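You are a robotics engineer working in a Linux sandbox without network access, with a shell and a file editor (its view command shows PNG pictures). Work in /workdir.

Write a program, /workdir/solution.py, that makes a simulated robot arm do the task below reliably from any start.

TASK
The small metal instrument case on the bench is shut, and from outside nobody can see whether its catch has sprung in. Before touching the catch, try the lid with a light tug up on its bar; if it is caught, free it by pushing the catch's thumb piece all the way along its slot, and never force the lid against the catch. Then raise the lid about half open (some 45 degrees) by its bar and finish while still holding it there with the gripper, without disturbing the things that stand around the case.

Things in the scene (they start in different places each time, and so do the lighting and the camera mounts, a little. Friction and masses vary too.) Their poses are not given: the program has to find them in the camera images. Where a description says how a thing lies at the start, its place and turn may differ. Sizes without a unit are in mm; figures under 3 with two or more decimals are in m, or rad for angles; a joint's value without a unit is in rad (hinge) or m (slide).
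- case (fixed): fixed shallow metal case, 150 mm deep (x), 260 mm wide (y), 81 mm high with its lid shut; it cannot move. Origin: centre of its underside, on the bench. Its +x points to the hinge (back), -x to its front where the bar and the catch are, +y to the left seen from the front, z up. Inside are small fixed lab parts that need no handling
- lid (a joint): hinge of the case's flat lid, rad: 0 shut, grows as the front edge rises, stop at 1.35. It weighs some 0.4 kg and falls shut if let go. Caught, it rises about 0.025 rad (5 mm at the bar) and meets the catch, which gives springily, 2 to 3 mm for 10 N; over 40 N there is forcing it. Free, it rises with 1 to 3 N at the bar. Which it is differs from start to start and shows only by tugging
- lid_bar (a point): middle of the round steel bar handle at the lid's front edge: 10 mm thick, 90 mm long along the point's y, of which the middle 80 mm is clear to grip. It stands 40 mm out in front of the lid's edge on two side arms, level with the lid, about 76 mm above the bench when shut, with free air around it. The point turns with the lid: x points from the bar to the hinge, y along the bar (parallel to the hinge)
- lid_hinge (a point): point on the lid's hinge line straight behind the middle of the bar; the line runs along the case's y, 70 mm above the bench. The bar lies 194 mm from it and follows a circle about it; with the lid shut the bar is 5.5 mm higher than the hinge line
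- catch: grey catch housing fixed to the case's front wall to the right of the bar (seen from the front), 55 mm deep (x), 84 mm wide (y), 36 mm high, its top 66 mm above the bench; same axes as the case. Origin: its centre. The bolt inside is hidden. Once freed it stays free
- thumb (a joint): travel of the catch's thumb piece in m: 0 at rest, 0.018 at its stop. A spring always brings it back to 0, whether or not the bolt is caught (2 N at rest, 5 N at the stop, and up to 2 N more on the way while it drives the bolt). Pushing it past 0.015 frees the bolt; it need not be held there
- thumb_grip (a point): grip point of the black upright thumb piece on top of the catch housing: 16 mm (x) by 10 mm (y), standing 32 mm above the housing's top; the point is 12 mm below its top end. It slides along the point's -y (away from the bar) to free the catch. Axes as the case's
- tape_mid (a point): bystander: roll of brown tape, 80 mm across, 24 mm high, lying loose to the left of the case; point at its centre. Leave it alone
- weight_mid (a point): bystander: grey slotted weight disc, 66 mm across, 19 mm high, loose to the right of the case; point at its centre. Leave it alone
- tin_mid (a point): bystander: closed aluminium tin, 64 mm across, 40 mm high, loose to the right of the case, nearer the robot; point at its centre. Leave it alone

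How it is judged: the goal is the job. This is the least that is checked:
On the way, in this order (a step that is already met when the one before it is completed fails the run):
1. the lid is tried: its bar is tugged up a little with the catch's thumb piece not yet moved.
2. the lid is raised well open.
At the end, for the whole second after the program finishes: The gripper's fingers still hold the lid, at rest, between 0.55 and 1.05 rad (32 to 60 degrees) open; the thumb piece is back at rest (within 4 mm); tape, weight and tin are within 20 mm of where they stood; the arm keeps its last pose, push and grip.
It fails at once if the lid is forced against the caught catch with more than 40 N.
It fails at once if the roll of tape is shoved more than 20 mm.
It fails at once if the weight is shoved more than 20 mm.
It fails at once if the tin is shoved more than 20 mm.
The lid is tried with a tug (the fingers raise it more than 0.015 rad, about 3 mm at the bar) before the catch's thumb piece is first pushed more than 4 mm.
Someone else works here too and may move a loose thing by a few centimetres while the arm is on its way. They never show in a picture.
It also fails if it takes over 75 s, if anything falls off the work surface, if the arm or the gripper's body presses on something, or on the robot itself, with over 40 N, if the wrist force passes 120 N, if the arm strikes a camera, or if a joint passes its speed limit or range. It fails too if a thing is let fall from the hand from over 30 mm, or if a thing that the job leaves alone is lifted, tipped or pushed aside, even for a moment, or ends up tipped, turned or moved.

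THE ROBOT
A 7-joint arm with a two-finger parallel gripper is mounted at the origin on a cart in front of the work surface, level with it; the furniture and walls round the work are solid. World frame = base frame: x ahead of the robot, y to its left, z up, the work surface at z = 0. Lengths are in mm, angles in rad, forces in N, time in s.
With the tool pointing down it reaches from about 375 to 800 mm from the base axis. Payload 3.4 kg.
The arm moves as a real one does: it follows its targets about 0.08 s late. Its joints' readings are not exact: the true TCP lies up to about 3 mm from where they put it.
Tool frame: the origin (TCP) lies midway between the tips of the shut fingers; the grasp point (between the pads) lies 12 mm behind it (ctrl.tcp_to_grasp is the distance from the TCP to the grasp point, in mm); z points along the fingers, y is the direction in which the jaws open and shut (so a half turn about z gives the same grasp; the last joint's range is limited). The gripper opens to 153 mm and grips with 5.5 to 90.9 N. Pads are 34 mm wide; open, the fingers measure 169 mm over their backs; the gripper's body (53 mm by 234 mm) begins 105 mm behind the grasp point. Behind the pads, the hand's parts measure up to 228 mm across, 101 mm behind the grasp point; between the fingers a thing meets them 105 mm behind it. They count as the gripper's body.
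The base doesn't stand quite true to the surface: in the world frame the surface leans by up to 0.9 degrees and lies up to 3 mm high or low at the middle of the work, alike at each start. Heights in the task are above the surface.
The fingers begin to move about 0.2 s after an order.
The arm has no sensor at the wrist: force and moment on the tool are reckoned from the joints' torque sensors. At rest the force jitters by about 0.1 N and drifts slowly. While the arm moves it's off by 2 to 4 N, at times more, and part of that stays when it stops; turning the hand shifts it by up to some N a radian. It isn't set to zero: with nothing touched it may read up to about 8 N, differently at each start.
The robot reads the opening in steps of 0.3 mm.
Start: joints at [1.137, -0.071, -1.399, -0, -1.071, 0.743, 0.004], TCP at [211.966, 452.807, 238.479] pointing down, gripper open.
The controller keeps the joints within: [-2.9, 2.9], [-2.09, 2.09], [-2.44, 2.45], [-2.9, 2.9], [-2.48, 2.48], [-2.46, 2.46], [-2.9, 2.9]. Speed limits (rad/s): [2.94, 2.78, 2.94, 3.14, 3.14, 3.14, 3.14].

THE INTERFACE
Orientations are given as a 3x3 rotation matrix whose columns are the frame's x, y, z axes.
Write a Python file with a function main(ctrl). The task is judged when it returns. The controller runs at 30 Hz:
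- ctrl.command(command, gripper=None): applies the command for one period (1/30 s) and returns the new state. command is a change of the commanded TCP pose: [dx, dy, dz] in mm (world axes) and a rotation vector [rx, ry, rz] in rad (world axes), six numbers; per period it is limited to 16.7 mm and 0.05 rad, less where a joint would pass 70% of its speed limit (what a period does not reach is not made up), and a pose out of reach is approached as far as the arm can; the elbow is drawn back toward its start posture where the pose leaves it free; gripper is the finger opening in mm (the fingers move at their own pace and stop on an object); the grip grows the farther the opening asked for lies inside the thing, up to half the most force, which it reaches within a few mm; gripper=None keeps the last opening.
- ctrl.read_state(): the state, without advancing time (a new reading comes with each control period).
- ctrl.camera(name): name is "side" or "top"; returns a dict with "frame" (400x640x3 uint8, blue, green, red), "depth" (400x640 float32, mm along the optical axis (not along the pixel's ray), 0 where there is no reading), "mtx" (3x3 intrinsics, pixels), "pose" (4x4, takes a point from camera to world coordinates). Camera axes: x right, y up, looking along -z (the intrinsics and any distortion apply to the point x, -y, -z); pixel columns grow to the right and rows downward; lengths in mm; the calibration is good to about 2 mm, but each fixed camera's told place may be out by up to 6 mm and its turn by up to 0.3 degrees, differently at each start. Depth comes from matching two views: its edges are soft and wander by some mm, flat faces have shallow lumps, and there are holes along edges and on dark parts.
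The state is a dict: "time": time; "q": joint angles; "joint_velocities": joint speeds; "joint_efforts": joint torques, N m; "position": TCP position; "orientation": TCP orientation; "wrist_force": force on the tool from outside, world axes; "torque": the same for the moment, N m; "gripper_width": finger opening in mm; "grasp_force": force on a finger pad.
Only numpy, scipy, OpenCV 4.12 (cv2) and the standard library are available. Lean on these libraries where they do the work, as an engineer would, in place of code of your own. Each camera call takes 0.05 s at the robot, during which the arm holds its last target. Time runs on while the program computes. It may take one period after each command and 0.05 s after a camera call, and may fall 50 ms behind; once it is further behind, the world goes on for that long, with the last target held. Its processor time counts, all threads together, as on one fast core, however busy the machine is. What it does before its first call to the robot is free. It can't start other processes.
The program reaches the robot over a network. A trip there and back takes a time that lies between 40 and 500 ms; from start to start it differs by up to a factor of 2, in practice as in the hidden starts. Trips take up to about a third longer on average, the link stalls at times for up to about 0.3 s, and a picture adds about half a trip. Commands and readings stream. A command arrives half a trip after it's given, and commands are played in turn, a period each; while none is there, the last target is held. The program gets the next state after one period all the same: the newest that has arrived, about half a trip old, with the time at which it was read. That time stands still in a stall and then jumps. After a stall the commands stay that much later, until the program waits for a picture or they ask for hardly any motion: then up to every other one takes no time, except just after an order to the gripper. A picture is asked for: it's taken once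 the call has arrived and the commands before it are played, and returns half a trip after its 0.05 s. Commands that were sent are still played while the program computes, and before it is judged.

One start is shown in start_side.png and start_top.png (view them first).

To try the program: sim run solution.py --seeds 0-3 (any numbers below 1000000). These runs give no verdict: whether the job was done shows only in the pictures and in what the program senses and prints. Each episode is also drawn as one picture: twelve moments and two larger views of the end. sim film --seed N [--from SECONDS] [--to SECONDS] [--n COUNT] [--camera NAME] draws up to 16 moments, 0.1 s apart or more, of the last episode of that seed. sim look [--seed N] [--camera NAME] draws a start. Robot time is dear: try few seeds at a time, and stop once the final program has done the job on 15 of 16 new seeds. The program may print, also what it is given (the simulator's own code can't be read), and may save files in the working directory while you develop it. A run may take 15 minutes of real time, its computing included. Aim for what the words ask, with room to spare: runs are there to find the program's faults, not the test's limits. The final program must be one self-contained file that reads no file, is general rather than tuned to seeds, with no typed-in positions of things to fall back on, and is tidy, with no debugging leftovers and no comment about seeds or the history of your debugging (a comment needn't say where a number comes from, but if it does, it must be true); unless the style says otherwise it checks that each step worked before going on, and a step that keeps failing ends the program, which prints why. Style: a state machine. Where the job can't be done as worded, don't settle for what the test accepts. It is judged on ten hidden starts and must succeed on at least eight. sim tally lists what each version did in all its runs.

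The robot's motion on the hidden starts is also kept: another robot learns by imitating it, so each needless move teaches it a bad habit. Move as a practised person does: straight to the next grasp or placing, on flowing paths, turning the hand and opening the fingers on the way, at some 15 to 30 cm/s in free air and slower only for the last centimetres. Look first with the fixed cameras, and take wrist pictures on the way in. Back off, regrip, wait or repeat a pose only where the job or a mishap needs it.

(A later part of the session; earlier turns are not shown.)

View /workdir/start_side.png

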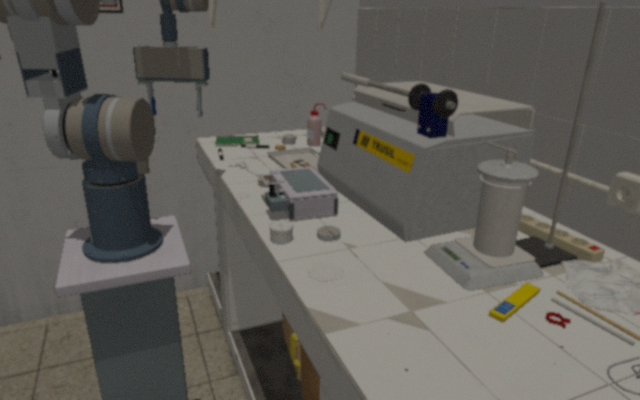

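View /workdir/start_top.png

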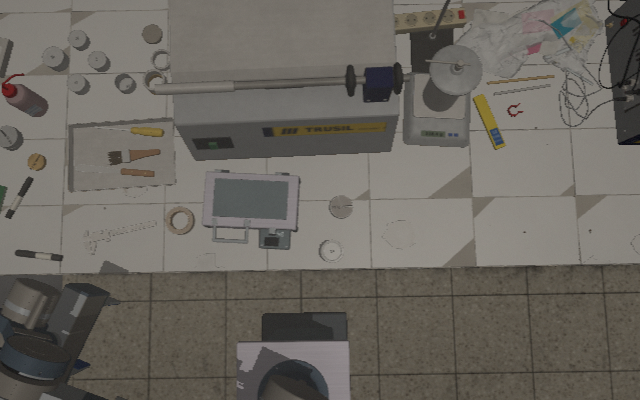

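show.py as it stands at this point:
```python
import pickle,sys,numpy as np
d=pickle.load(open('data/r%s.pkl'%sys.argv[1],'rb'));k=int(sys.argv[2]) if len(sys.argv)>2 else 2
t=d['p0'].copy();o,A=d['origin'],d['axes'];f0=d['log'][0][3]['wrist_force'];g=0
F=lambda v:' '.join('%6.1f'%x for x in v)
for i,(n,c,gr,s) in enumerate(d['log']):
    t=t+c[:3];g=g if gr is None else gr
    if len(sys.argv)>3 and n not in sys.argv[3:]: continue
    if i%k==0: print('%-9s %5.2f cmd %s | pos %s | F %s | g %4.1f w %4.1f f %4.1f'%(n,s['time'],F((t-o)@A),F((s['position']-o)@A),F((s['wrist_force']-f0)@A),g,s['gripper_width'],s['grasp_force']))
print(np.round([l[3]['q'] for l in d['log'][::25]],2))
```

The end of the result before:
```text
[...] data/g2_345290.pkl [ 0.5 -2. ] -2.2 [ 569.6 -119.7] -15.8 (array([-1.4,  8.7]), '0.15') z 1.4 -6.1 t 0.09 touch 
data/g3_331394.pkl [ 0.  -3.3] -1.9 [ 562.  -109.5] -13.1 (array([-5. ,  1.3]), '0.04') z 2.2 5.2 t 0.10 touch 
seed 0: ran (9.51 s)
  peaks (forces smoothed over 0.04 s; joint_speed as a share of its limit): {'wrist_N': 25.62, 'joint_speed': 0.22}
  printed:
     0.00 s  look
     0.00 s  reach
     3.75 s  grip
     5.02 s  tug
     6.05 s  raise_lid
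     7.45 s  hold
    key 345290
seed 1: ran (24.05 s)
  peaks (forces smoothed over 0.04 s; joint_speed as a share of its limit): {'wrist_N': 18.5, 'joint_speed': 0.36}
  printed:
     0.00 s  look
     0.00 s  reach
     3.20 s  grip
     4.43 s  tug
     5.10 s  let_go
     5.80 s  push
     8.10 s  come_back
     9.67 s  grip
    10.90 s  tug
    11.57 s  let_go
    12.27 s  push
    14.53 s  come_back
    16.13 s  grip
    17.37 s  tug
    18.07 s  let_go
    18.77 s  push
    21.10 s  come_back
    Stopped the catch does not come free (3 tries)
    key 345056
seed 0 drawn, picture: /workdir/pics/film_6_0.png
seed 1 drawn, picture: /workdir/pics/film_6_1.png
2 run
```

```bash
cd /workdir; python3 show.py 345290 2 | tail -n +35; python3 show.py 345056 2 | sed -n 40,185p
```

View /workdir/pics/film_6_1.png

```text
reach      2.58 cmd -122.3   71.4  138.7 | pos -135.1  103.5  161.4 | F   -0.2    1.0   -0.1 | g 36.0 w 36.1 f  0.0
reach      2.65 cmd -119.0   62.1  129.8 | pos -128.8   88.7  153.2 | F    0.1    0.3   -0.6 | g 36.0 w 36.1 f  0.0
reach      2.72 cmd -116.7   55.5  120.9 | pos -123.9   75.4  144.4 | F   -1.3    0.2   -1.1 | g 36.0 w 36.1 f  0.0
reach      2.78 cmd -115.5   51.6  112.5 | pos -120.1   64.5  135.4 | F   -1.0   -0.1   -1.2 | g 36.0 w 36.1 f  0.0
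reach      2.85 cmd -115.1   50.1  105.1 | pos -117.4   56.4  126.2 | F   -1.2   -1.5   -0.4 | g 36.0 w 36.1 f  0.0
reach      2.92 cmd -115.0   50.0   99.1 | pos -115.8   51.4  117.2 | F   -0.6   -0.3   -0.5 | g 36.0 w 36.1 f  0.0
reach      2.98 cmd -115.0   50.0   94.2 | pos -115.4   49.4  109.7 | F   -0.5    0.1   -0.3 | g 36.0 w 36.1 f  0.0
reach      3.05 cmd -115.0   50.0   90.1 | pos -115.8   49.1  101.5 | F    0.2    0.7   -1.2 | g 36.0 w 36.1 f  0.0
reach      3.12 cmd -115.0   50.0   86.2 | pos -116.0   49.6   95.9 | F    0.2    0.8   -1.3 | g 36.0 w 36.1 f  0.0
reach      3.18 cmd -115.0   50.0   82.2 | pos -115.8   50.2   91.7 | F   -0.1    0.2   -1.1 | g 36.0 w 36.1 f  0.0
reach      3.25 cmd -115.0   50.0   78.2 | pos -115.1   50.6   88.4 | F    0.0    0.2    0.1 | g 36.0 w 36.1 f  0.0
reach      3.31 cmd -115.0   50.0   74.3 | pos -114.5   50.7   85.4 | F   -0.4    0.2   -0.3 | g 36.0 w 36.1 f  0.0
reach      3.38 cmd -115.0   50.0   70.3 | pos -114.3   50.8   81.2 | F   -0.6    0.1    0.1 | g 36.0 w 36.1 f  0.0
reach      3.45 cmd -115.0   50.0   66.4 | pos -114.5   50.8   77.0 | F   -1.4   -0.0    0.1 | g 36.0 w 36.1 f  0.0
reach      3.52 cmd -115.0   50.0   62.4 | pos -114.8   50.7   72.7 | F   -2.2    0.4    0.2 | g 36.0 w 36.1 f  0.0
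reach      3.58 cmd -115.0   50.0   58.9 | pos -115.0   50.7   68.5 | F   -2.1    0.5    0.1 | g 36.0 w 36.1 f  0.0
reach      3.65 cmd -115.0   50.0   57.5 | pos -115.1   50.5   64.4 | F   -2.0    0.3   -0.6 | g 36.0 w 36.1 f  0.0
reach      3.72 cmd -115.0   50.0   57.5 | pos -115.2   50.4   60.5 | F   -1.7    0.4   -1.2 | g 36.0 w 36.1 f  0.0
grip       3.78 cmd -115.0   50.0   57.5 | pos -115.8   50.1   57.6 | F   -1.8   -0.1   -1.5 | g 34.5 w 36.1 f  0.0
grip       3.85 cmd -115.0   50.0   57.5 | pos -116.2   50.0   56.5 | F   -2.0   -0.1   -1.1 | g 31.5 w 36.1 f  0.0
grip       3.92 cmd -115.0   50.0   57.5 | pos -115.9   50.0   56.7 | F   -1.8    0.1   -0.9 | g 28.5 w 36.1 f  0.0
grip       3.98 cmd -115.0   50.0   57.5 | pos -115.5   50.0   57.0 | F   -1.9    0.1   -0.7 | g 25.5 w 36.1 f  0.0
grip       4.05 cmd -115.0   50.0   57.5 | pos -115.1   50.1   57.3 | F   -2.1    0.3   -1.0 | g 22.5 w 35.7 f  0.0
grip       4.11 cmd -115.0   50.0   57.5 | pos -114.9   50.1   57.5 | F   -2.2    0.5   -0.8 | g 19.5 w 34.0 f  0.0
grip       4.17 cmd -115.0   50.0   57.5 | pos -114.8   50.1   57.6 | F   -2.2    0.5   -0.8 | g 16.5 w 31.2 f  0.0
grip       4.25 cmd -115.0   50.0   57.5 | pos -114.7   50.1   57.7 | F   -2.0    0.5   -0.8 | g 13.5 w 28.1 f  0.0
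grip       4.32 cmd -115.0   50.0   57.5 | pos -114.7   50.1   57.8 | F   -2.1    0.6   -0.9 | g 10.5 w 25.0 f  0.0
grip       4.38 cmd -115.0   50.0   57.5 | pos -114.6   50.1   57.8 | F   -2.0    0.2   -1.1 | g  8.0 w 21.9 f  0.0
grip       4.45 cmd -115.0   50.0   57.5 | pos -114.6   50.2   57.8 | F   -2.1    0.4   -1.1 | g  8.0 w 19.1 f  0.0
grip       4.52 cmd -115.0   50.0   57.5 | pos -114.5   50.2   57.8 | F   -2.2    0.3   -1.1 | g  8.0 w 16.0 f  0.0
grip       4.58 cmd -115.0   50.0   57.5 | pos -114.5   50.2   57.9 | F   -1.9    0.5   -1.1 | g  8.0 w 12.8 f  0.0
grip       4.65 cmd -115.0   50.0   57.5 | pos -114.2   50.2   57.9 | F    3.4   -0.9   -3.5 | g  8.0 w 10.1 f  3.0
grip       4.72 cmd -115.0   50.0   57.5 | pos -114.1   50.2   57.9 | F   -0.8   -0.2   -3.0 | g  8.0 w  9.4 f 45.5
grip       4.78 cmd -115.0   50.0   57.5 | pos -114.1   50.2   57.9 | F   -0.7   -0.0   -3.1 | g  8.0 w  9.0 f 45.5
grip       4.85 cmd -115.0   50.0   57.5 | pos -114.1   50.2   57.9 | F    0.1   -0.2   -3.2 | g  8.0 w  9.0 f 45.5
grip       4.91 cmd -115.0   50.0   57.5 | pos -114.1   50.2   57.9 | F    0.7    0.1   -3.1 | g  8.0 w  9.0 f 45.5
grip       4.98 cmd -115.0   50.0   57.5 | pos -114.1   50.2   57.9 | F    1.0    0.3   -2.8 | g  8.0 w  9.0 f 45.5
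tug        5.05 cmd -115.0   50.0   58.0 | pos -114.1   50.2   57.9 | F    1.2    0.1   -2.8 | g  8.0 w  9.0 f 45.5
tug        5.12 cmd -114.9   50.0   59.0 | pos -114.1   50.2   57.9 | F    1.9    0.2   -2.7 | g  8.0 w  9.0 f 45.5
tug        5.18 cmd -114.8   50.0   60.0 | pos -114.1   50.2   58.0 | F    3.2    0.5   -3.7 | g  8.0 w  9.0 f 45.5
tug        5.24 cmd -114.8   50.0   61.0 | pos -114.1   50.2   58.2 | F    3.9    0.3   -3.9 | g  8.0 w  9.0 f 45.5
tug        5.32 cmd -114.7   50.0   61.7 | pos -114.1   50.2   59.1 | F    3.3   -0.2   -4.3 | g  8.0 w  9.0 f 45.5
tug        5.38 cmd -114.7   50.0   62.6 | pos -114.0   50.2   60.1 | F    3.3   -0.2   -4.0 | g  8.0 w  9.0 f 45.5
tug        5.45 cmd -114.6   50.0   63.6 | pos -114.0   50.2   61.1 | F    3.2   -1.1   -4.3 | g  8.0 w  9.0 f 45.5
tug        5.52 cmd -114.6   50.0   64.6 | pos -113.9   50.2   61.9 | F    3.6   -1.6   -4.8 | g  8.0 w  9.0 f 45.5
tug        5.58 cmd -114.5   50.0   65.4 | pos -113.9   50.2   62.8 | F    3.8   -1.1   -5.1 | g  8.0 w  9.0 f 45.5
tug        5.65 cmd -114.5   50.0   66.3 | pos -113.8   50.2   63.8 | F    3.4   -1.0   -5.1 | g  8.0 w  9.0 f 45.5
tug        5.71 cmd -114.4   50.0   67.3 | pos -113.8   50.2   64.6 | F    4.1   -1.3   -5.4 | g  8.0 w  9.0 f 45.5
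tug        5.78 cmd -114.3   50.0   68.0 | pos -113.7   50.2   65.5 | F    4.2   -1.2   -5.6 | g  8.0 w  9.0 f 45.5
tug        5.85 cmd -114.3   50.0   69.0 | pos -113.7   50.2   66.4 | F    4.3   -1.0   -6.0 | g  8.0 w  9.0 f 45.5
tug        5.91 cmd -114.2   50.0   69.9 | pos -113.6   50.2   67.2 | F    4.4   -1.0   -6.0 | g  8.0 w  9.0 f 45.5
tug        5.98 cmd -114.2   50.0   70.5 | pos -113.5   50.2   68.1 | F    4.6   -1.3   -6.1 | g  8.0 w  9.0 f 45.5
tug        6.05 cmd -114.2   50.0   70.5 | pos -113.4   50.2   69.0 | F    4.4   -1.4   -5.7 | g  8.0 w  9.0 f 45.5
raise_lid  6.12 cmd -114.0   50.0   72.1 | pos -113.4   50.2   69.9 | F    4.2   -1.1   -6.2 | g  8.0 w  9.0 f 45.5
raise_lid  6.18 cmd -113.7   50.0   75.1 | pos -113.3   50.2   70.3 | F    4.4   -1.2   -6.3 | g  8.0 w  9.0 f 45.5
raise_lid  6.25 cmd -113.2   50.0   79.2 | pos -113.3   50.2   70.8 | F    5.8   -0.8   -7.0 | g  8.0 w  9.0 f 45.5
raise_lid  6.32 cmd -112.3   50.0   84.7 | pos -113.1   50.1   72.5 | F    6.6   -0.5   -7.0 | g  8.0 w  9.0 f 45.5
raise_lid  6.38 cmd -111.0   50.0   91.4 | pos -112.7   50.1   75.8 | F    7.3   -0.6   -7.0 | g  8.0 w  9.0 f 45.4
raise_lid  6.45 cmd -109.2   50.0   99.3 | pos -112.0   50.1   80.6 | F    6.9   -1.0   -6.8 | g  8.0 w  9.0 f 45.5
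raise_lid  6.52 cmd -106.7   50.0  108.4 | pos -111.0   50.1   86.7 | F    7.0   -1.8   -7.4 | g  8.0 w  9.0 f 45.4
raise_lid  6.58 cmd -103.6   50.0  117.7 | pos -109.4   50.1   94.1 | F    7.0   -1.4   -7.6 | g  8.0 w  9.0 f 45.4
raise_lid  6.65 cmd -100.0   50.0  126.9 | pos -107.2   50.1  102.8 | F    7.4   -1.9   -7.9 | g  8.0 w  9.0 f 44.2
raise_lid  6.72 cmd  -96.0   50.0  135.9 | pos -104.1   50.0  112.5 | F    6.5   -1.7   -8.5 | g  8.0 w  9.0 f 43.2
raise_lid  6.78 cmd  -91.5   50.0  144.7 | pos -100.3   50.0  122.4 | F    5.7   -2.7   -8.2 | g  8.0 w  9.0 f 41.1
raise_lid  6.85 cmd  -86.5   50.0  153.3 | pos  -96.1   50.0  131.9 | F    6.9   -2.5   -9.8 | g  8.0 w  9.0 f 39.7
raise_lid  6.92 cmd  -81.2   50.0  161.6 | pos  -91.5   50.0  140.9 | F    8.2   -2.4  -10.0 | g  8.0 w  9.0 f 37.6
raise_lid  6.98 cmd  -75.5   50.0  169.4 | pos  -86.6   49.9  149.4 | F    9.4   -2.7  -12.0 | g  8.0 w  8.7 f 35.8
raise_lid  7.04 cmd  -70.3   50.0  176.0 | pos  -81.9   49.9  156.7 | F   10.9   -3.4  -13.7 | g  8.0 w  8.7 f 34.1
raise_lid  7.12 cmd  -65.6   50.0  181.4 | pos  -75.4   49.9  165.6 | F   11.4   -2.8  -15.0 | g  8.0 w  8.7 f 32.4
raise_lid  7.18 cmd  -61.7   50.0  185.7 | pos  -69.4   49.9  172.9 | F   12.4   -2.6  -16.1 | g  8.0 w  8.7 f 31.2
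raise_lid  7.25 cmd  -58.5   50.0  188.9 | pos  -64.0   49.9  179.0 | F   13.8   -2.9  -19.0 | g  8.0 w  8.7 f 30.2
raise_lid  7.32 cmd  -56.2   50.0  191.2 | pos  -59.4   49.8  183.7 | F   14.5   -3.4  -20.1 | g  8.0 w  8.7 f 29.6
raise_lid  7.38 cmd  -55.1   50.0  192.3 | pos  -55.9   49.8  187.2 | F   14.9   -3.0  -20.9 | g  8.0 w  8.7 f 29.1
raise_lid  7.45 cmd  -54.3   50.0  193.0 | pos  -53.4   49.8  189.6 | F   15.0   -2.6  -21.6 | g  8.0 w  8.7 f 29.3
hold       7.52 cmd  -54.3   50.0  193.0 | pos  -51.8   49.8  191.1 | F   14.5   -1.8  -21.2 | g  8.0 w  8.7 f 29.6
hold       7.58 cmd  -54.3   50.0  193.0 | pos  -51.1   49.8  191.8 | F   14.8   -1.5  -22.0 | g  8.0 w  8.7 f 29.6
hold       7.64 cmd  -54.3   50.0  193.0 | pos  -51.0   49.8  192.0 | F   14.8   -1.0  -21.7 | g  8.0 w  8.7 f 29.6
hold       7.72 cmd  -54.3   50.0  193.0 | pos  -51.0   49.8  191.9 | F   15.0   -0.8  -21.9 | g  8.0 w  8.7 f 29.5
hold       7.78 cmd  -54.3   50.0  193.0 | pos  -51.0   49.8  191.9 | F   14.7   -0.7  -22.0 | g  8.0 w  8.7 f 29.5
hold       7.85 cmd  -54.3   50.0  193.0 | pos  -51.0   49.8  191.9 | F   14.5   -0.9  -21.8 | g  8.0 w  8.7 f 29.5
hold       7.92 cmd  -54.3   50.0  193.0 | pos  -51.0   49.8  191.9 | F   14.4   -0.5  -21.7 | g  8.0 w  8.7 f 29.5
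hold       7.97 cmd  -54.3   50.0  193.0 | pos  -51.0   49.8  191.9 | F   14.5   -0.8  -21.8 | g  8.0 w  8.7 f 29.5
hold       8.05 cmd  -54.3   50.0  193.0 | pos  -51.0   49.8  191.9 | F   14.6   -0.5  -21.8 | g  8.0 w  8.7 f 29.5
hold       8.12 cmd  -54.3   50.0  193.0 | pos  -51.0   49.8  191.9 | F   14.5   -0.7  -21.7 | g  8.0 w  8.7 f 29.5
[[ 1.14 -0.07 -1.4   0.   -1.07  0.74  0.  ]
 [ 0.88 -0.12 -1.45  0.   -1.09  0.72 -0.29]
 [ 0.39 -0.18 -1.55  0.   -1.11  0.66 -0.86]
 [-0.05 -0.14 -1.67  0.   -1.06  0.55 -1.34]
 [-0.07 -0.09 -1.77  0.   -1.    0.46 -1.37]
 [-0.07 -0.08 -1.77  0.   -1.    0.45 -1.37]
 [-0.07 -0.09 -1.77  0.   -0.99  0.46 -1.37]
 [-0.07 -0.09 -1.76  0.   -1.    0.47 -1.37]
 [-0.08 -0.07 -1.58 -0.   -1.03  0.6  -1.38]
 [-0.1   0.02 -1.41 -0.   -1.    0.7  -1.39]]
reach      2.90 cmd -115.0   50.0   66.4 | pos -114.3   50.6   76.1 | F    1.3    3.5   -0.5 | g 36.0 w 36.1 f  0.0
reach      2.97 cmd -115.0   50.0   62.5 | pos -114.6   50.6   71.8 | F    1.1    3.3   -0.0 | g 36.0 w 36.1 f  0.0
reach      3.03 cmd -115.0   50.0   58.9 | pos -114.8   50.6   67.6 | F    2.0    3.3    0.3 | g 36.0 w 36.1 f  0.0
reach      3.10 cmd -115.0   50.0   57.5 | pos -114.9   50.4   63.5 | F    1.1    3.5    0.4 | g 36.0 w 36.1 f  0.0
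reach      3.17 cmd -115.0   50.0   57.5 | pos -115.1   50.3   59.7 | F    1.9    3.2   -0.3 | g 36.0 w 36.1 f  0.0
grip       3.23 cmd -115.0   50.0   57.5 | pos -115.8   50.2   57.2 | F    2.2    3.0   -0.4 | g 34.5 w 36.1 f  0.0
grip       3.30 cmd -115.0   50.0   57.5 | pos -116.1   50.1   56.6 | F    1.5    2.7    0.2 | g 31.5 w 36.1 f  0.0
grip       3.37 cmd -115.0   50.0   57.5 | pos -115.7   50.1   56.8 | F    1.9    3.3    0.4 | g 28.5 w 36.1 f  0.0
grip       3.43 cmd -115.0   50.0   57.5 | pos -115.3   50.1   57.1 | F    1.7    3.3    0.2 | g 25.5 w 36.1 f  0.0
grip       3.50 cmd -115.0   50.0   57.5 | pos -114.9   50.1   57.4 | F    2.1    3.4   -0.1 | g 22.5 w 35.4 f  0.0
grip       3.57 cmd -115.0   50.0   57.5 | pos -114.8   50.1   57.6 | F    2.1    3.3   -0.3 | g 19.5 w 33.0 f  0.0
grip       3.63 cmd -115.0   50.0   57.5 | pos -114.7   50.1   57.7 | F    2.3    3.3   -0.2 | g 16.5 w 30.2 f  0.0
grip       3.70 cmd -115.0   50.0   57.5 | pos -114.6   50.0   57.8 | F    2.1    3.3   -0.3 | g 13.5 w 27.4 f  0.0
grip       3.77 cmd -115.0   50.0   57.5 | pos -114.5   50.0   57.8 | F    2.0    3.6   -0.6 | g 10.5 w 24.3 f  0.0
grip       3.83 cmd -115.0   50.0   57.5 | pos -114.4   50.0   57.9 | F    2.1    3.5   -0.6 | g  8.0 w 21.2 f  0.0
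grip       3.90 cmd -115.0   50.0   57.5 | pos -114.4   50.0   57.9 | F    1.9    3.7   -0.3 | g  8.0 w 18.4 f  0.0
grip       3.97 cmd -115.0   50.0   57.5 | pos -114.4   50.0   57.9 | F    2.3    3.5   -0.3 | g  8.0 w 15.3 f  0.0
grip       4.03 cmd -115.0   50.0   57.5 | pos -114.4   50.0   57.9 | F    1.9    3.3   -0.4 | g  8.0 w 12.1 f  0.0
grip       4.10 cmd -115.0   50.0   57.5 | pos -114.4   50.0   58.0 | F    1.7    3.6   -1.7 | g  8.0 w  9.7 f 22.0
grip       4.17 cmd -115.0   50.0   57.5 | pos -114.4   50.0   58.0 | F    2.0    3.6   -0.3 | g  8.0 w  9.4 f 45.5
grip       4.23 cmd -115.0   50.0   57.5 | pos -114.4   50.0   57.9 | F    2.5    3.2    0.1 | g  8.0 w  9.4 f 45.4
grip       4.30 cmd -115.0   50.0   57.5 | pos -114.4   50.0   57.9 | F    2.5    3.6    0.5 | g  8.0 w  9.4 f 45.4
grip       4.37 cmd -115.0   50.0   57.5 | pos -114.4   50.0   57.9 | F    2.8    3.4    0.8 | g  8.0 w  9.4 f 45.4
grip       4.43 cmd -115.0   50.0   57.5 | pos -114.4   50.0   57.9 | F    3.1    3.5    1.1 | g  8.0 w  9.4 f 45.4
tug        4.50 cmd -114.9   50.0   58.5 | pos -114.4   50.0   57.9 | F    3.3    3.6    1.6 | g  8.0 w  9.4 f 45.4
tug        4.57 cmd -114.9   50.0   59.5 | pos -114.4   50.0   57.9 | F    4.0    3.6    0.1 | g  8.0 w  9.4 f 45.4
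tug        4.63 cmd -114.8   50.0   60.5 | pos -114.4   50.0   58.1 | F    5.8    3.4   -3.1 | g  8.0 w  9.4 f 45.5
tug        4.70 cmd -114.8   50.0   61.3 | pos -114.4   50.0   58.7 | F    5.2    3.2   -3.3 | g  8.0 w  9.4 f 45.4
tug        4.77 cmd -114.7   50.0   62.2 | pos -114.4   50.0   59.8 | F    5.9    3.5   -3.4 | g  8.0 w  9.4 f 45.4
tug        4.83 cmd -114.6   50.0   63.2 | pos -114.3   50.0   61.0 | F    5.8    3.3   -3.1 | g  8.0 w  9.4 f 45.4
tug        4.90 cmd -114.6   50.0   64.2 | pos -114.3   50.0   62.1 | F    5.8    3.2   -3.1 | g  8.0 w  9.4 f 45.4
tug        4.97 cmd -114.5   50.0   65.2 | pos -114.2   50.0   63.1 | F    6.2    2.6   -5.2 | g  8.0 w  9.4 f 45.4
tug        5.03 cmd -114.5   50.0   66.2 | pos -114.2   50.0   64.0 | F    7.2    2.3   -7.5 | g  8.0 w  9.4 f 45.4
tug        5.10 cmd -114.4   50.0   67.2 | pos -114.1   50.0   64.8 | F    8.1    2.4  -10.3 | g  8.0 w  9.4 f 45.4
let_go     5.17 cmd -114.5   50.0   66.0 | pos -114.1   50.0   65.6 | F    8.7    2.2  -12.2 | g  8.0 w  9.4 f 45.5
let_go     5.23 cmd -114.6   50.0   63.6 | pos -114.0   50.0   66.3 | F    8.7    2.3  -13.6 | g  8.0 w  9.4 f 45.4
let_go     5.30 cmd -114.8   50.0   61.1 | pos -114.0   50.0   66.3 | F    9.7    2.0  -13.0 | g  8.0 w  9.4 f 45.4
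let_go     5.37 cmd -114.9   50.0   58.7 | pos -114.1   50.0   65.3 | F    7.9    2.6   -8.8 | g  8.0 w  9.4 f 45.4
let_go     5.43 cmd -115.0   50.0   57.5 | pos -114.2   50.0   63.3 | F    7.0    2.4   -2.8 | g  8.0 w  9.4 f 45.4
let_go     5.50 cmd -115.0   50.0   57.5 | pos -114.3   50.0   60.9 | F    6.8    2.7   -1.1 | g 24.0 w  9.4 f 45.4
let_go     5.57 cmd -115.0   50.0   57.5 | pos -114.4   50.0   58.9 | F    8.4    3.0   -0.9 | g 24.0 w  9.4 f 45.4
let_go     5.63 cmd -115.0   50.0   57.5 | pos -114.4   50.0   58.1 | F    8.2    3.0   -0.8 | g 24.0 w  9.4 f 45.4
let_go     5.70 cmd -115.0   50.0   57.5 | pos -114.4   50.0   58.1 | F    7.8    3.0   -0.8 | g 24.0 w  9.4 f 45.4
let_go     5.77 cmd -115.0   50.0   57.5 | pos -115.4   50.0   58.0 | F    1.5    2.9    1.5 | g 24.0 w 15.3 f  0.0
push       5.83 cmd -115.0   50.0   58.2 | pos -115.8   50.0   58.0 | F    2.2    2.5    1.4 | g 24.0 w 21.9 f  0.0
push       5.90 cmd -115.0   50.0   60.4 | pos -115.8   50.0   58.0 | F    2.1    2.6    1.4 | g 24.0 w 23.6 f  0.0
push       5.97 cmd -115.0   50.0   65.5 | pos -115.8   50.0   58.0 | F    1.9    2.9    1.1 | g 24.0 w 23.9 f  0.0
push       6.03 cmd -115.0   50.0   73.1 | pos -116.6   50.0   58.8 | F    2.0    2.3    0.5 | g 24.0 w 23.9 f  0.0
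push       6.10 cmd -114.9   48.9   82.6 | pos -117.6   50.0   62.1 | F    1.9    2.8   -0.8 | g  0.0 w 23.9 f  0.0
push       6.17 cmd -114.7   45.1   91.5 | pos -117.7   50.0   69.0 | F    0.9    2.4   -1.3 | g  0.0 w 23.9 f  0.0
push       6.23 cmd -114.3   38.0   98.1 | pos -116.6   49.5   79.1 | F    1.1    3.8   -0.8 | g  0.0 w 23.9 f  0.0
push       6.30 cmd -113.8   28.8  100.9 | pos -114.4   47.0   90.2 | F    0.7    4.7   -0.3 | g  0.0 w 23.9 f  0.0
push       6.37 cmd -113.2   19.1  100.6 | pos -111.8   41.1   99.6 | F    0.9    3.9    0.3 | g  0.0 w 22.6 f  0.0
push       6.43 cmd -112.8    9.6   98.1 | pos -110.0   31.9  104.7 | F    1.8    4.5    1.1 | g  0.0 w 11.8 f  0.0
push       6.50 cmd -112.4    0.7   94.2 | pos -110.0   21.4  105.1 | F    2.7    2.2    1.0 | g  0.0 w  3.1 f  0.0
push       6.57 cmd -112.1   -7.9   89.6 | pos -111.1   11.1  102.4 | F    3.3    3.1    0.2 | g  0.0 w  0.7 f  0.0
push       6.63 cmd -112.0  -15.0   86.0 | pos -111.5    1.7   98.0 | F    3.7    2.6    0.7 | g  0.0 w  0.3 f  0.0
push       6.70 cmd -112.0  -20.1   84.3 | pos -111.7   -6.9   92.5 | F    2.5    2.5    0.9 | g  0.0 w  0.3 f  0.0
push       6.77 cmd -112.0  -23.0   84.0 | pos -112.7  -14.2   87.0 | F    2.7    1.7    0.2 | g  0.0 w  0.3 f  0.0
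push       6.83 cmd -112.0  -23.0   84.0 | pos -113.9  -19.7   83.3 | F    2.8    2.7   -0.6 | g  0.0 w  0.3 f  0.0
push       6.90 cmd -112.0  -24.7   84.0 | pos -114.1  -22.9   82.3 | F    3.0    2.3   -0.6 | g  0.0 w  0.3 f  0.0
push       6.97 cmd -112.0  -26.3   84.0 | pos -113.5  -23.6   82.7 | F    3.6    3.1    0.2 | g  0.0 w  0.3 f  0.0
push       7.03 cmd -112.0  -28.0   84.0 | pos -112.5  -23.9   83.5 | F    3.7    3.0   -0.1 | g  0.0 w  0.3 f  0.0
push       7.10 cmd -112.0  -29.3   84.0 | pos -111.8  -24.9   84.2 | F    3.2    2.7   -0.1 | g  0.0 w  0.3 f  0.0
push       7.17 cmd -112.0  -30.7   84.0 | pos -111.3  -26.6   84.7 | F    3.0    2.7   -0.2 | g  0.0 w  0.3 f  0.0
push       7.23 cmd -112.0  -32.4   84.0 | pos -111.2  -28.4   84.9 | F    2.9    2.3    0.2 | g  0.0 w  0.3 f  0.0
push       7.30 cmd -112.0  -34.0   84.0 | pos -111.2  -30.0   84.8 | F    2.5    2.6   -0.2 | g  0.0 w  0.3 f  0.0
push       7.37 cmd -112.0  -35.7   84.0 | pos -111.3  -31.7   84.5 | F    2.5    2.5    0.7 | g  0.0 w  0.3 f  0.0
push       7.43 cmd -112.0  -37.4   84.0 | pos -111.6  -33.4   84.3 | F    2.4    2.6    0.5 | g  0.0 w  0.3 f  0.0
push       7.50 cmd -112.0  -39.0   84.0 | pos -111.7  -35.2   84.2 | F    1.9    3.0    0.5 | g  0.0 w  0.3 f  0.0
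push       7.57 cmd -112.0  -40.7   84.0 | pos -111.8  -37.0   84.2 | F    1.7    3.0    0.5 | g  0.0 w  0.3 f  0.0
push       7.63 cmd -112.0  -42.4   84.0 | pos -111.8  -38.7   84.2 | F    2.4    2.9    0.3 | g  0.0 w  0.3 f  0.0
push       7.70 cmd -112.0  -44.0   84.0 | pos -111.8  -40.3   84.2 | F    3.0    4.9    0.5 | g  0.0 w  0.3 f  1.0
push       7.77 cmd -112.0  -45.7   84.0 | pos -111.8  -41.9   84.2 | F    3.1    5.0    0.9 | g  0.0 w  0.3 f  1.2
push       7.83 cmd -112.0  -47.4   84.0 | pos -111.8  -43.5   84.2 | F    3.0    5.1    0.8 | g  0.0 w  0.3 f  1.3
push       7.90 cmd -112.0  -49.0   84.0 | pos -111.9  -45.2   84.2 | F    3.3    5.6    0.7 | g  0.0 w  0.3 f  1.6
push       7.97 cmd -112.0  -50.7   84.0 | pos -111.9  -46.6   84.2 | F    4.1    9.4    2.2 | g  0.0 w  0.3 f  4.0
push       8.03 cmd -112.0  -51.9   84.0 | pos -111.9  -47.1   84.2 | F    4.0   13.0    3.3 | g  0.0 w  0.3 f  5.6
push       8.10 cmd -112.0  -52.4   84.0 | pos -111.9  -47.7   84.3 | F    4.1   17.4    4.5 | g  0.0 w  0.3 f  7.8
come_back  8.17 cmd -112.0  -50.9   84.0 | pos -111.9  -48.2   84.3 | F    4.4   20.1    5.1 | g  0.0 w  0.3 f  9.0
come_back  8.23 cmd -112.0  -47.1   84.0 | pos -111.9  -48.4   84.3 | F    4.4   20.4    4.9 | g  0.0 w  0.3 f  9.2
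come_back  8.30 cmd -112.0  -40.4   84.0 | pos -111.8  -48.1   84.3 | F    2.7   14.6    4.2 | g 36.0 w  0.3 f  6.6
come_back  8.37 cmd -112.0  -31.2   84.5 | pos -111.8  -47.0   84.3 | F    2.4    4.2    0.4 | g 36.0 w  0.3 f  1.7
come_back  8.43 cmd -112.3  -21.6   86.9 | pos -111.8  -43.6   84.2 | F    2.7    2.2    0.9 | g 36.0 w  0.3 f  1.1
come_back  8.50 cmd -112.7  -12.3   90.6 | pos -111.9  -35.6   84.4 | F    3.0    0.5    1.0 | g 36.0 w  0.3 f  0.0
come_back  8.57 cmd -113.1   -3.3   95.0 | pos -112.6  -25.1   85.6 | F    1.8    1.3    0.0 | g 36.0 w  2.1 f  0.0
come_back  8.63 cmd -113.6    5.7   99.3 | pos -113.1  -14.6   88.8 | F    1.9    2.5    0.6 | g 36.0 w 12.5 f  0.0
come_back  8.70 cmd -114.0   14.8  102.8 | pos -113.5   -4.9   93.3 | F    1.5    1.7    0.0 | g 36.0 w 26.4 f  0.0
come_back  8.77 cmd -114.4   23.9  105.1 | pos -113.5    4.1   98.3 | F    2.7    2.2   -0.0 | g 36.0 w 33.7 f  0.0
come_back  8.83 cmd -114.7   32.7  105.2 | pos -113.2   13.0  103.0 | F    1.5    2.0    0.9 | g 36.0 w 35.4 f  0.0
come_back  8.90 cmd -114.9   40.5  102.7 | pos -112.9   22.0  106.2 | F    1.6    1.9    1.8 | g 36.0 w 35.7 f  0.0
come_back  8.97 cmd -115.0   45.9   97.6 | pos -112.8   30.8  107.3 | F    1.7    2.1    0.7 | g 36.0 w 36.1 f  0.0
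come_back  9.03 cmd -115.0   48.7   91.8 | pos -113.4   39.1  105.7 | F    2.0    2.0    0.5 | g 36.0 w 36.1 f  0.0
come_back  9.10 cmd -115.0   49.8   86.2 | pos -113.7   45.6  101.3 | F    2.3    2.0    1.0 | g 36.0 w 36.1 f  0.0
come_back  9.17 cmd -115.0   50.0   81.4 | pos -114.5   49.3   94.5 | F    2.2    1.5    1.1 | g 36.0 w 36.1 f  0.0
come_back  9.23 cmd -115.0   50.0   76.7 | pos -116.0   50.6   87.2 | F    2.6    2.3    0.7 | g 36.0 w 36.1 f  0.0
come_back  9.30 cmd -115.0   50.0   72.1 | pos -116.9   50.5   81.0 | F    2.2    2.9    0.2 | g 36.0 w 36.1 f  0.0
come_back  9.37 cmd -115.0   50.0   67.4 | pos -116.8   50.2   76.2 | F    2.1    2.4    0.7 | g 36.0 w 36.1 f  0.0
come_back  9.43 cmd -115.0   50.0   62.7 | pos -115.9   49.9   72.3 | F    2.1    2.2    0.5 | g 36.0 w 36.1 f  0.0
come_back  9.50 cmd -115.0   50.0   58.8 | pos -115.1   49.8   68.4 | F    2.6    1.9    0.9 | g 36.0 w 36.1 f  0.0
come_back  9.57 cmd -115.0   50.0   57.5 | pos -114.7   49.8   64.1 | F    2.6    2.0    1.0 | g 36.0 w 36.1 f  0.0
come_back  9.63 cmd -115.0   50.0   57.5 | pos -115.1   49.7   59.8 | F    2.7    2.5    0.6 | g 36.0 w 36.1 f  0.0
grip       9.70 cmd -115.0   50.0   57.5 | pos -116.1   49.8   56.9 | F    2.8    2.6    0.7 | g 34.5 w 36.1 f  0.0
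grip       9.77 cmd -115.0   50.0   57.5 | pos -116.4   49.8   56.3 | F    2.7    2.6    1.6 | g 31.5 w 36.1 f  0.0
grip       9.83 cmd -115.0   50.0   57.5 | pos -115.8   49.7   56.6 | F    2.5    2.6    1.3 | g 28.5 w 36.1 f  0.0
grip       9.90 cmd -115.0   50.0   57.5 | pos -115.3   49.7   57.2 | F    2.1    2.6    1.0 | g 25.5 w 36.1 f  0.0
grip       9.97 cmd -115.0   50.0   57.5 | pos -114.9   49.7   57.5 | F    1.9    2.5    0.7 | g 22.5 w 35.4 f  0.0
grip      10.03 cmd -115.0   50.0   57.5 | pos -114.8   49.8   57.7 | F    2.0    2.5    0.6 | g 19.5 w 33.0 f  0.0
grip      10.10 cmd -115.0   50.0   57.5 | pos -114.7   49.8   57.8 | F    1.8    2.6    0.5 | g 16.5 w 30.2 f  0.0
grip      10.17 cmd -115.0   50.0   57.5 | pos -114.7   49.9   57.8 | F    2.0    2.4    1.0 | g 13.5 w 27.4 f  0.0
grip      10.23 cmd -115.0   50.0   57.5 | pos -114.7   50.0   57.8 | F    1.9    2.3    0.7 | g 10.5 w 24.3 f  0.0
grip      10.30 cmd -115.0   50.0   57.5 | pos -114.6   50.0   57.9 | F    2.0    2.3    0.6 | g  8.0 w 21.2 f  0.0
grip      10.37 cmd -115.0   50.0   57.5 | pos -114.6   50.1   57.9 | F    1.9    2.3    0.5 | g  8.0 w 18.4 f  0.0
grip      10.43 cmd -115.0   50.0   57.5 | pos -114.6   50.1   57.9 | F    2.1    2.3    0.9 | g  8.0 w 15.3 f  0.0
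grip      10.50 cmd -115.0   50.0   57.5 | pos -114.6   50.1   57.9 | F    2.0    2.3    0.8 | g  8.0 w 12.1 f  0.0
grip      10.57 cmd -115.0   50.0   57.5 | pos -114.4   50.1   57.9 | F    1.2    2.4   -0.1 | g  8.0 w  9.7 f 21.9
grip      10.63 cmd -115.0   50.0   57.5 | pos -114.4   50.1   57.9 | F    1.6    2.3    1.4 | g  8.0 w  9.4 f 45.5
grip      10.70 cmd -115.0   50.0   57.5 | pos -114.4   50.1   57.9 | F    1.8    2.2    1.5 | g  8.0 w  9.4 f 45.5
grip      10.77 cmd -115.0   50.0   57.5 | pos -114.4   50.1   57.9 | F    2.4    2.0    1.5 | g  8.0 w  9.4 f 45.5
grip      10.83 cmd -115.0   50.0   57.5 | pos -114.4   50.1   57.9 | F    2.8    1.9    1.3 | g  8.0 w  9.4 f 45.5
grip      10.90 cmd -115.0   50.0   57.5 | pos -114.4   50.1   57.9 | F    2.7    2.1    2.1 | g  8.0 w  9.4 f 45.5
tug       10.97 cmd -114.9   50.0   58.5 | pos -114.4   50.1   57.9 | F    2.7    2.2    2.3 | g  8.0 w  9.4 f 45.4
tug       11.03 cmd -114.9   50.0   59.5 | pos -114.4   50.1   57.9 | F    3.8    2.3    1.2 | g  8.0 w  9.4 f 45.5
tug       11.10 cmd -114.8   50.0   60.5 | pos -114.4   50.1   58.0 | F    5.3    2.0   -1.7 | g  8.0 w  9.4 f 45.5
tug       11.17 cmd -114.8   50.0   61.3 | pos -114.4   50.1   58.7 | F    5.4    1.5   -1.9 | g  8.0 w  9.4 f 45.5
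tug       11.23 cmd -114.7   50.0   62.2 | pos -114.4   50.1   59.8 | F    5.0    1.2   -2.2 | g  8.0 w  9.4 f 45.4
tug       11.30 cmd -114.6   50.0   63.2 | pos -114.3   50.1   61.0 | F    4.9    1.3   -2.9 | g  8.0 w  9.4 f 45.5
tug       11.37 cmd -114.6   50.0   64.2 | pos -114.3   50.1   62.1 | F    5.5    1.5   -2.9 | g  8.0 w  9.4 f 45.4
tug       11.43 cmd -114.5   50.0   65.2 | pos -114.2   50.1   63.1 | F    5.6    1.3   -4.5 | g  8.0 w  9.4 f 45.5
tug       11.50 cmd -114.5   50.0   66.2 | pos -114.2   50.1   64.0 | F    6.9    1.1   -7.1 | g  8.0 w  9.4 f 45.5
tug       11.57 cmd -114.4   50.0   67.2 | pos -114.1   50.1   64.8 | F    7.8    0.9  -10.0 | g  8.0 w  9.4 f 45.5
let_go    11.63 cmd -114.5   50.0   66.0 | pos -114.0   50.1   65.6 | F    8.5    1.0  -12.3 | g  8.0 w  9.4 f 45.5
let_go    11.70 cmd -114.6   50.0   63.6 | pos -114.0   50.0   66.4 | F    8.0    0.6  -14.3 | g  8.0 w  9.4 f 45.5
let_go    11.77 cmd -114.8   50.0   61.1 | pos -114.0   50.0   66.4 | F    9.3    0.9  -13.7 | g  8.0 w  9.4 f 45.5
let_go    11.83 cmd -114.9   50.0   58.7 | pos -114.1   50.0   65.4 | F    7.1    0.9   -9.7 | g  8.0 w  9.4 f 45.5
let_go    11.90 cmd -115.0   50.0   57.5 | pos -114.2   50.0   63.3 | F    6.5    1.6   -3.6 | g  8.0 w  9.4 f 45.5
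let_go    11.97 cmd -115.0   50.0   57.5 | pos -114.3   50.1   60.8 | F    6.7    1.1   -1.6 | g 24.0 w  9.4 f 45.5
let_go    12.03 cmd -115.0   50.0   57.5 | pos -114.4   50.1   58.7 | F    8.2    0.7   -1.7 | g 24.0 w  9.4 f 45.5
let_go    12.10 cmd -115.0   50.0   57.5 | pos -114.4   50.1   57.9 | F    7.5    1.1    2.9 | g 24.0 w  9.4 f 45.5
let_go    12.17 cmd -115.0   50.0   57.5 | pos -114.4   50.1   57.9 | F    6.5    1.0    1.0 | g 24.0 w  9.4 f 45.5
let_go    12.23 cmd -115.0   50.0   57.5 | pos -115.3   50.1   57.8 | F    2.0    0.9    1.2 | g 24.0 w 15.3 f  0.0
push      12.30 cmd -115.0   50.0   58.2 | pos -115.7   50.1   57.8 | F    2.6    1.1    1.1 | g 24.0 w 21.9 f  0.0
push      12.37 cmd -115.0   50.0   60.4 | pos -115.7   50.1   57.8 | F    2.4    0.9    0.9 | g 24.0 w 23.6 f  0.0
push      12.43 cmd -115.0   50.0   65.5 | pos -116.0   50.1   57.8 | F    2.3    0.6    1.1 | g 24.0 w 23.9 f  0.0
push      12.50 cmd -115.0   50.0   73.1 | pos -116.9   50.1   58.7 | F    2.5    1.2    0.3 | g 24.0 w 23.9 f  0.0
push      12.57 cmd -114.9   48.9   82.6 | pos -117.8   50.1   62.1 | F    2.2    1.5   -0.0 | g  0.0 w 23.9 f  0.0
```

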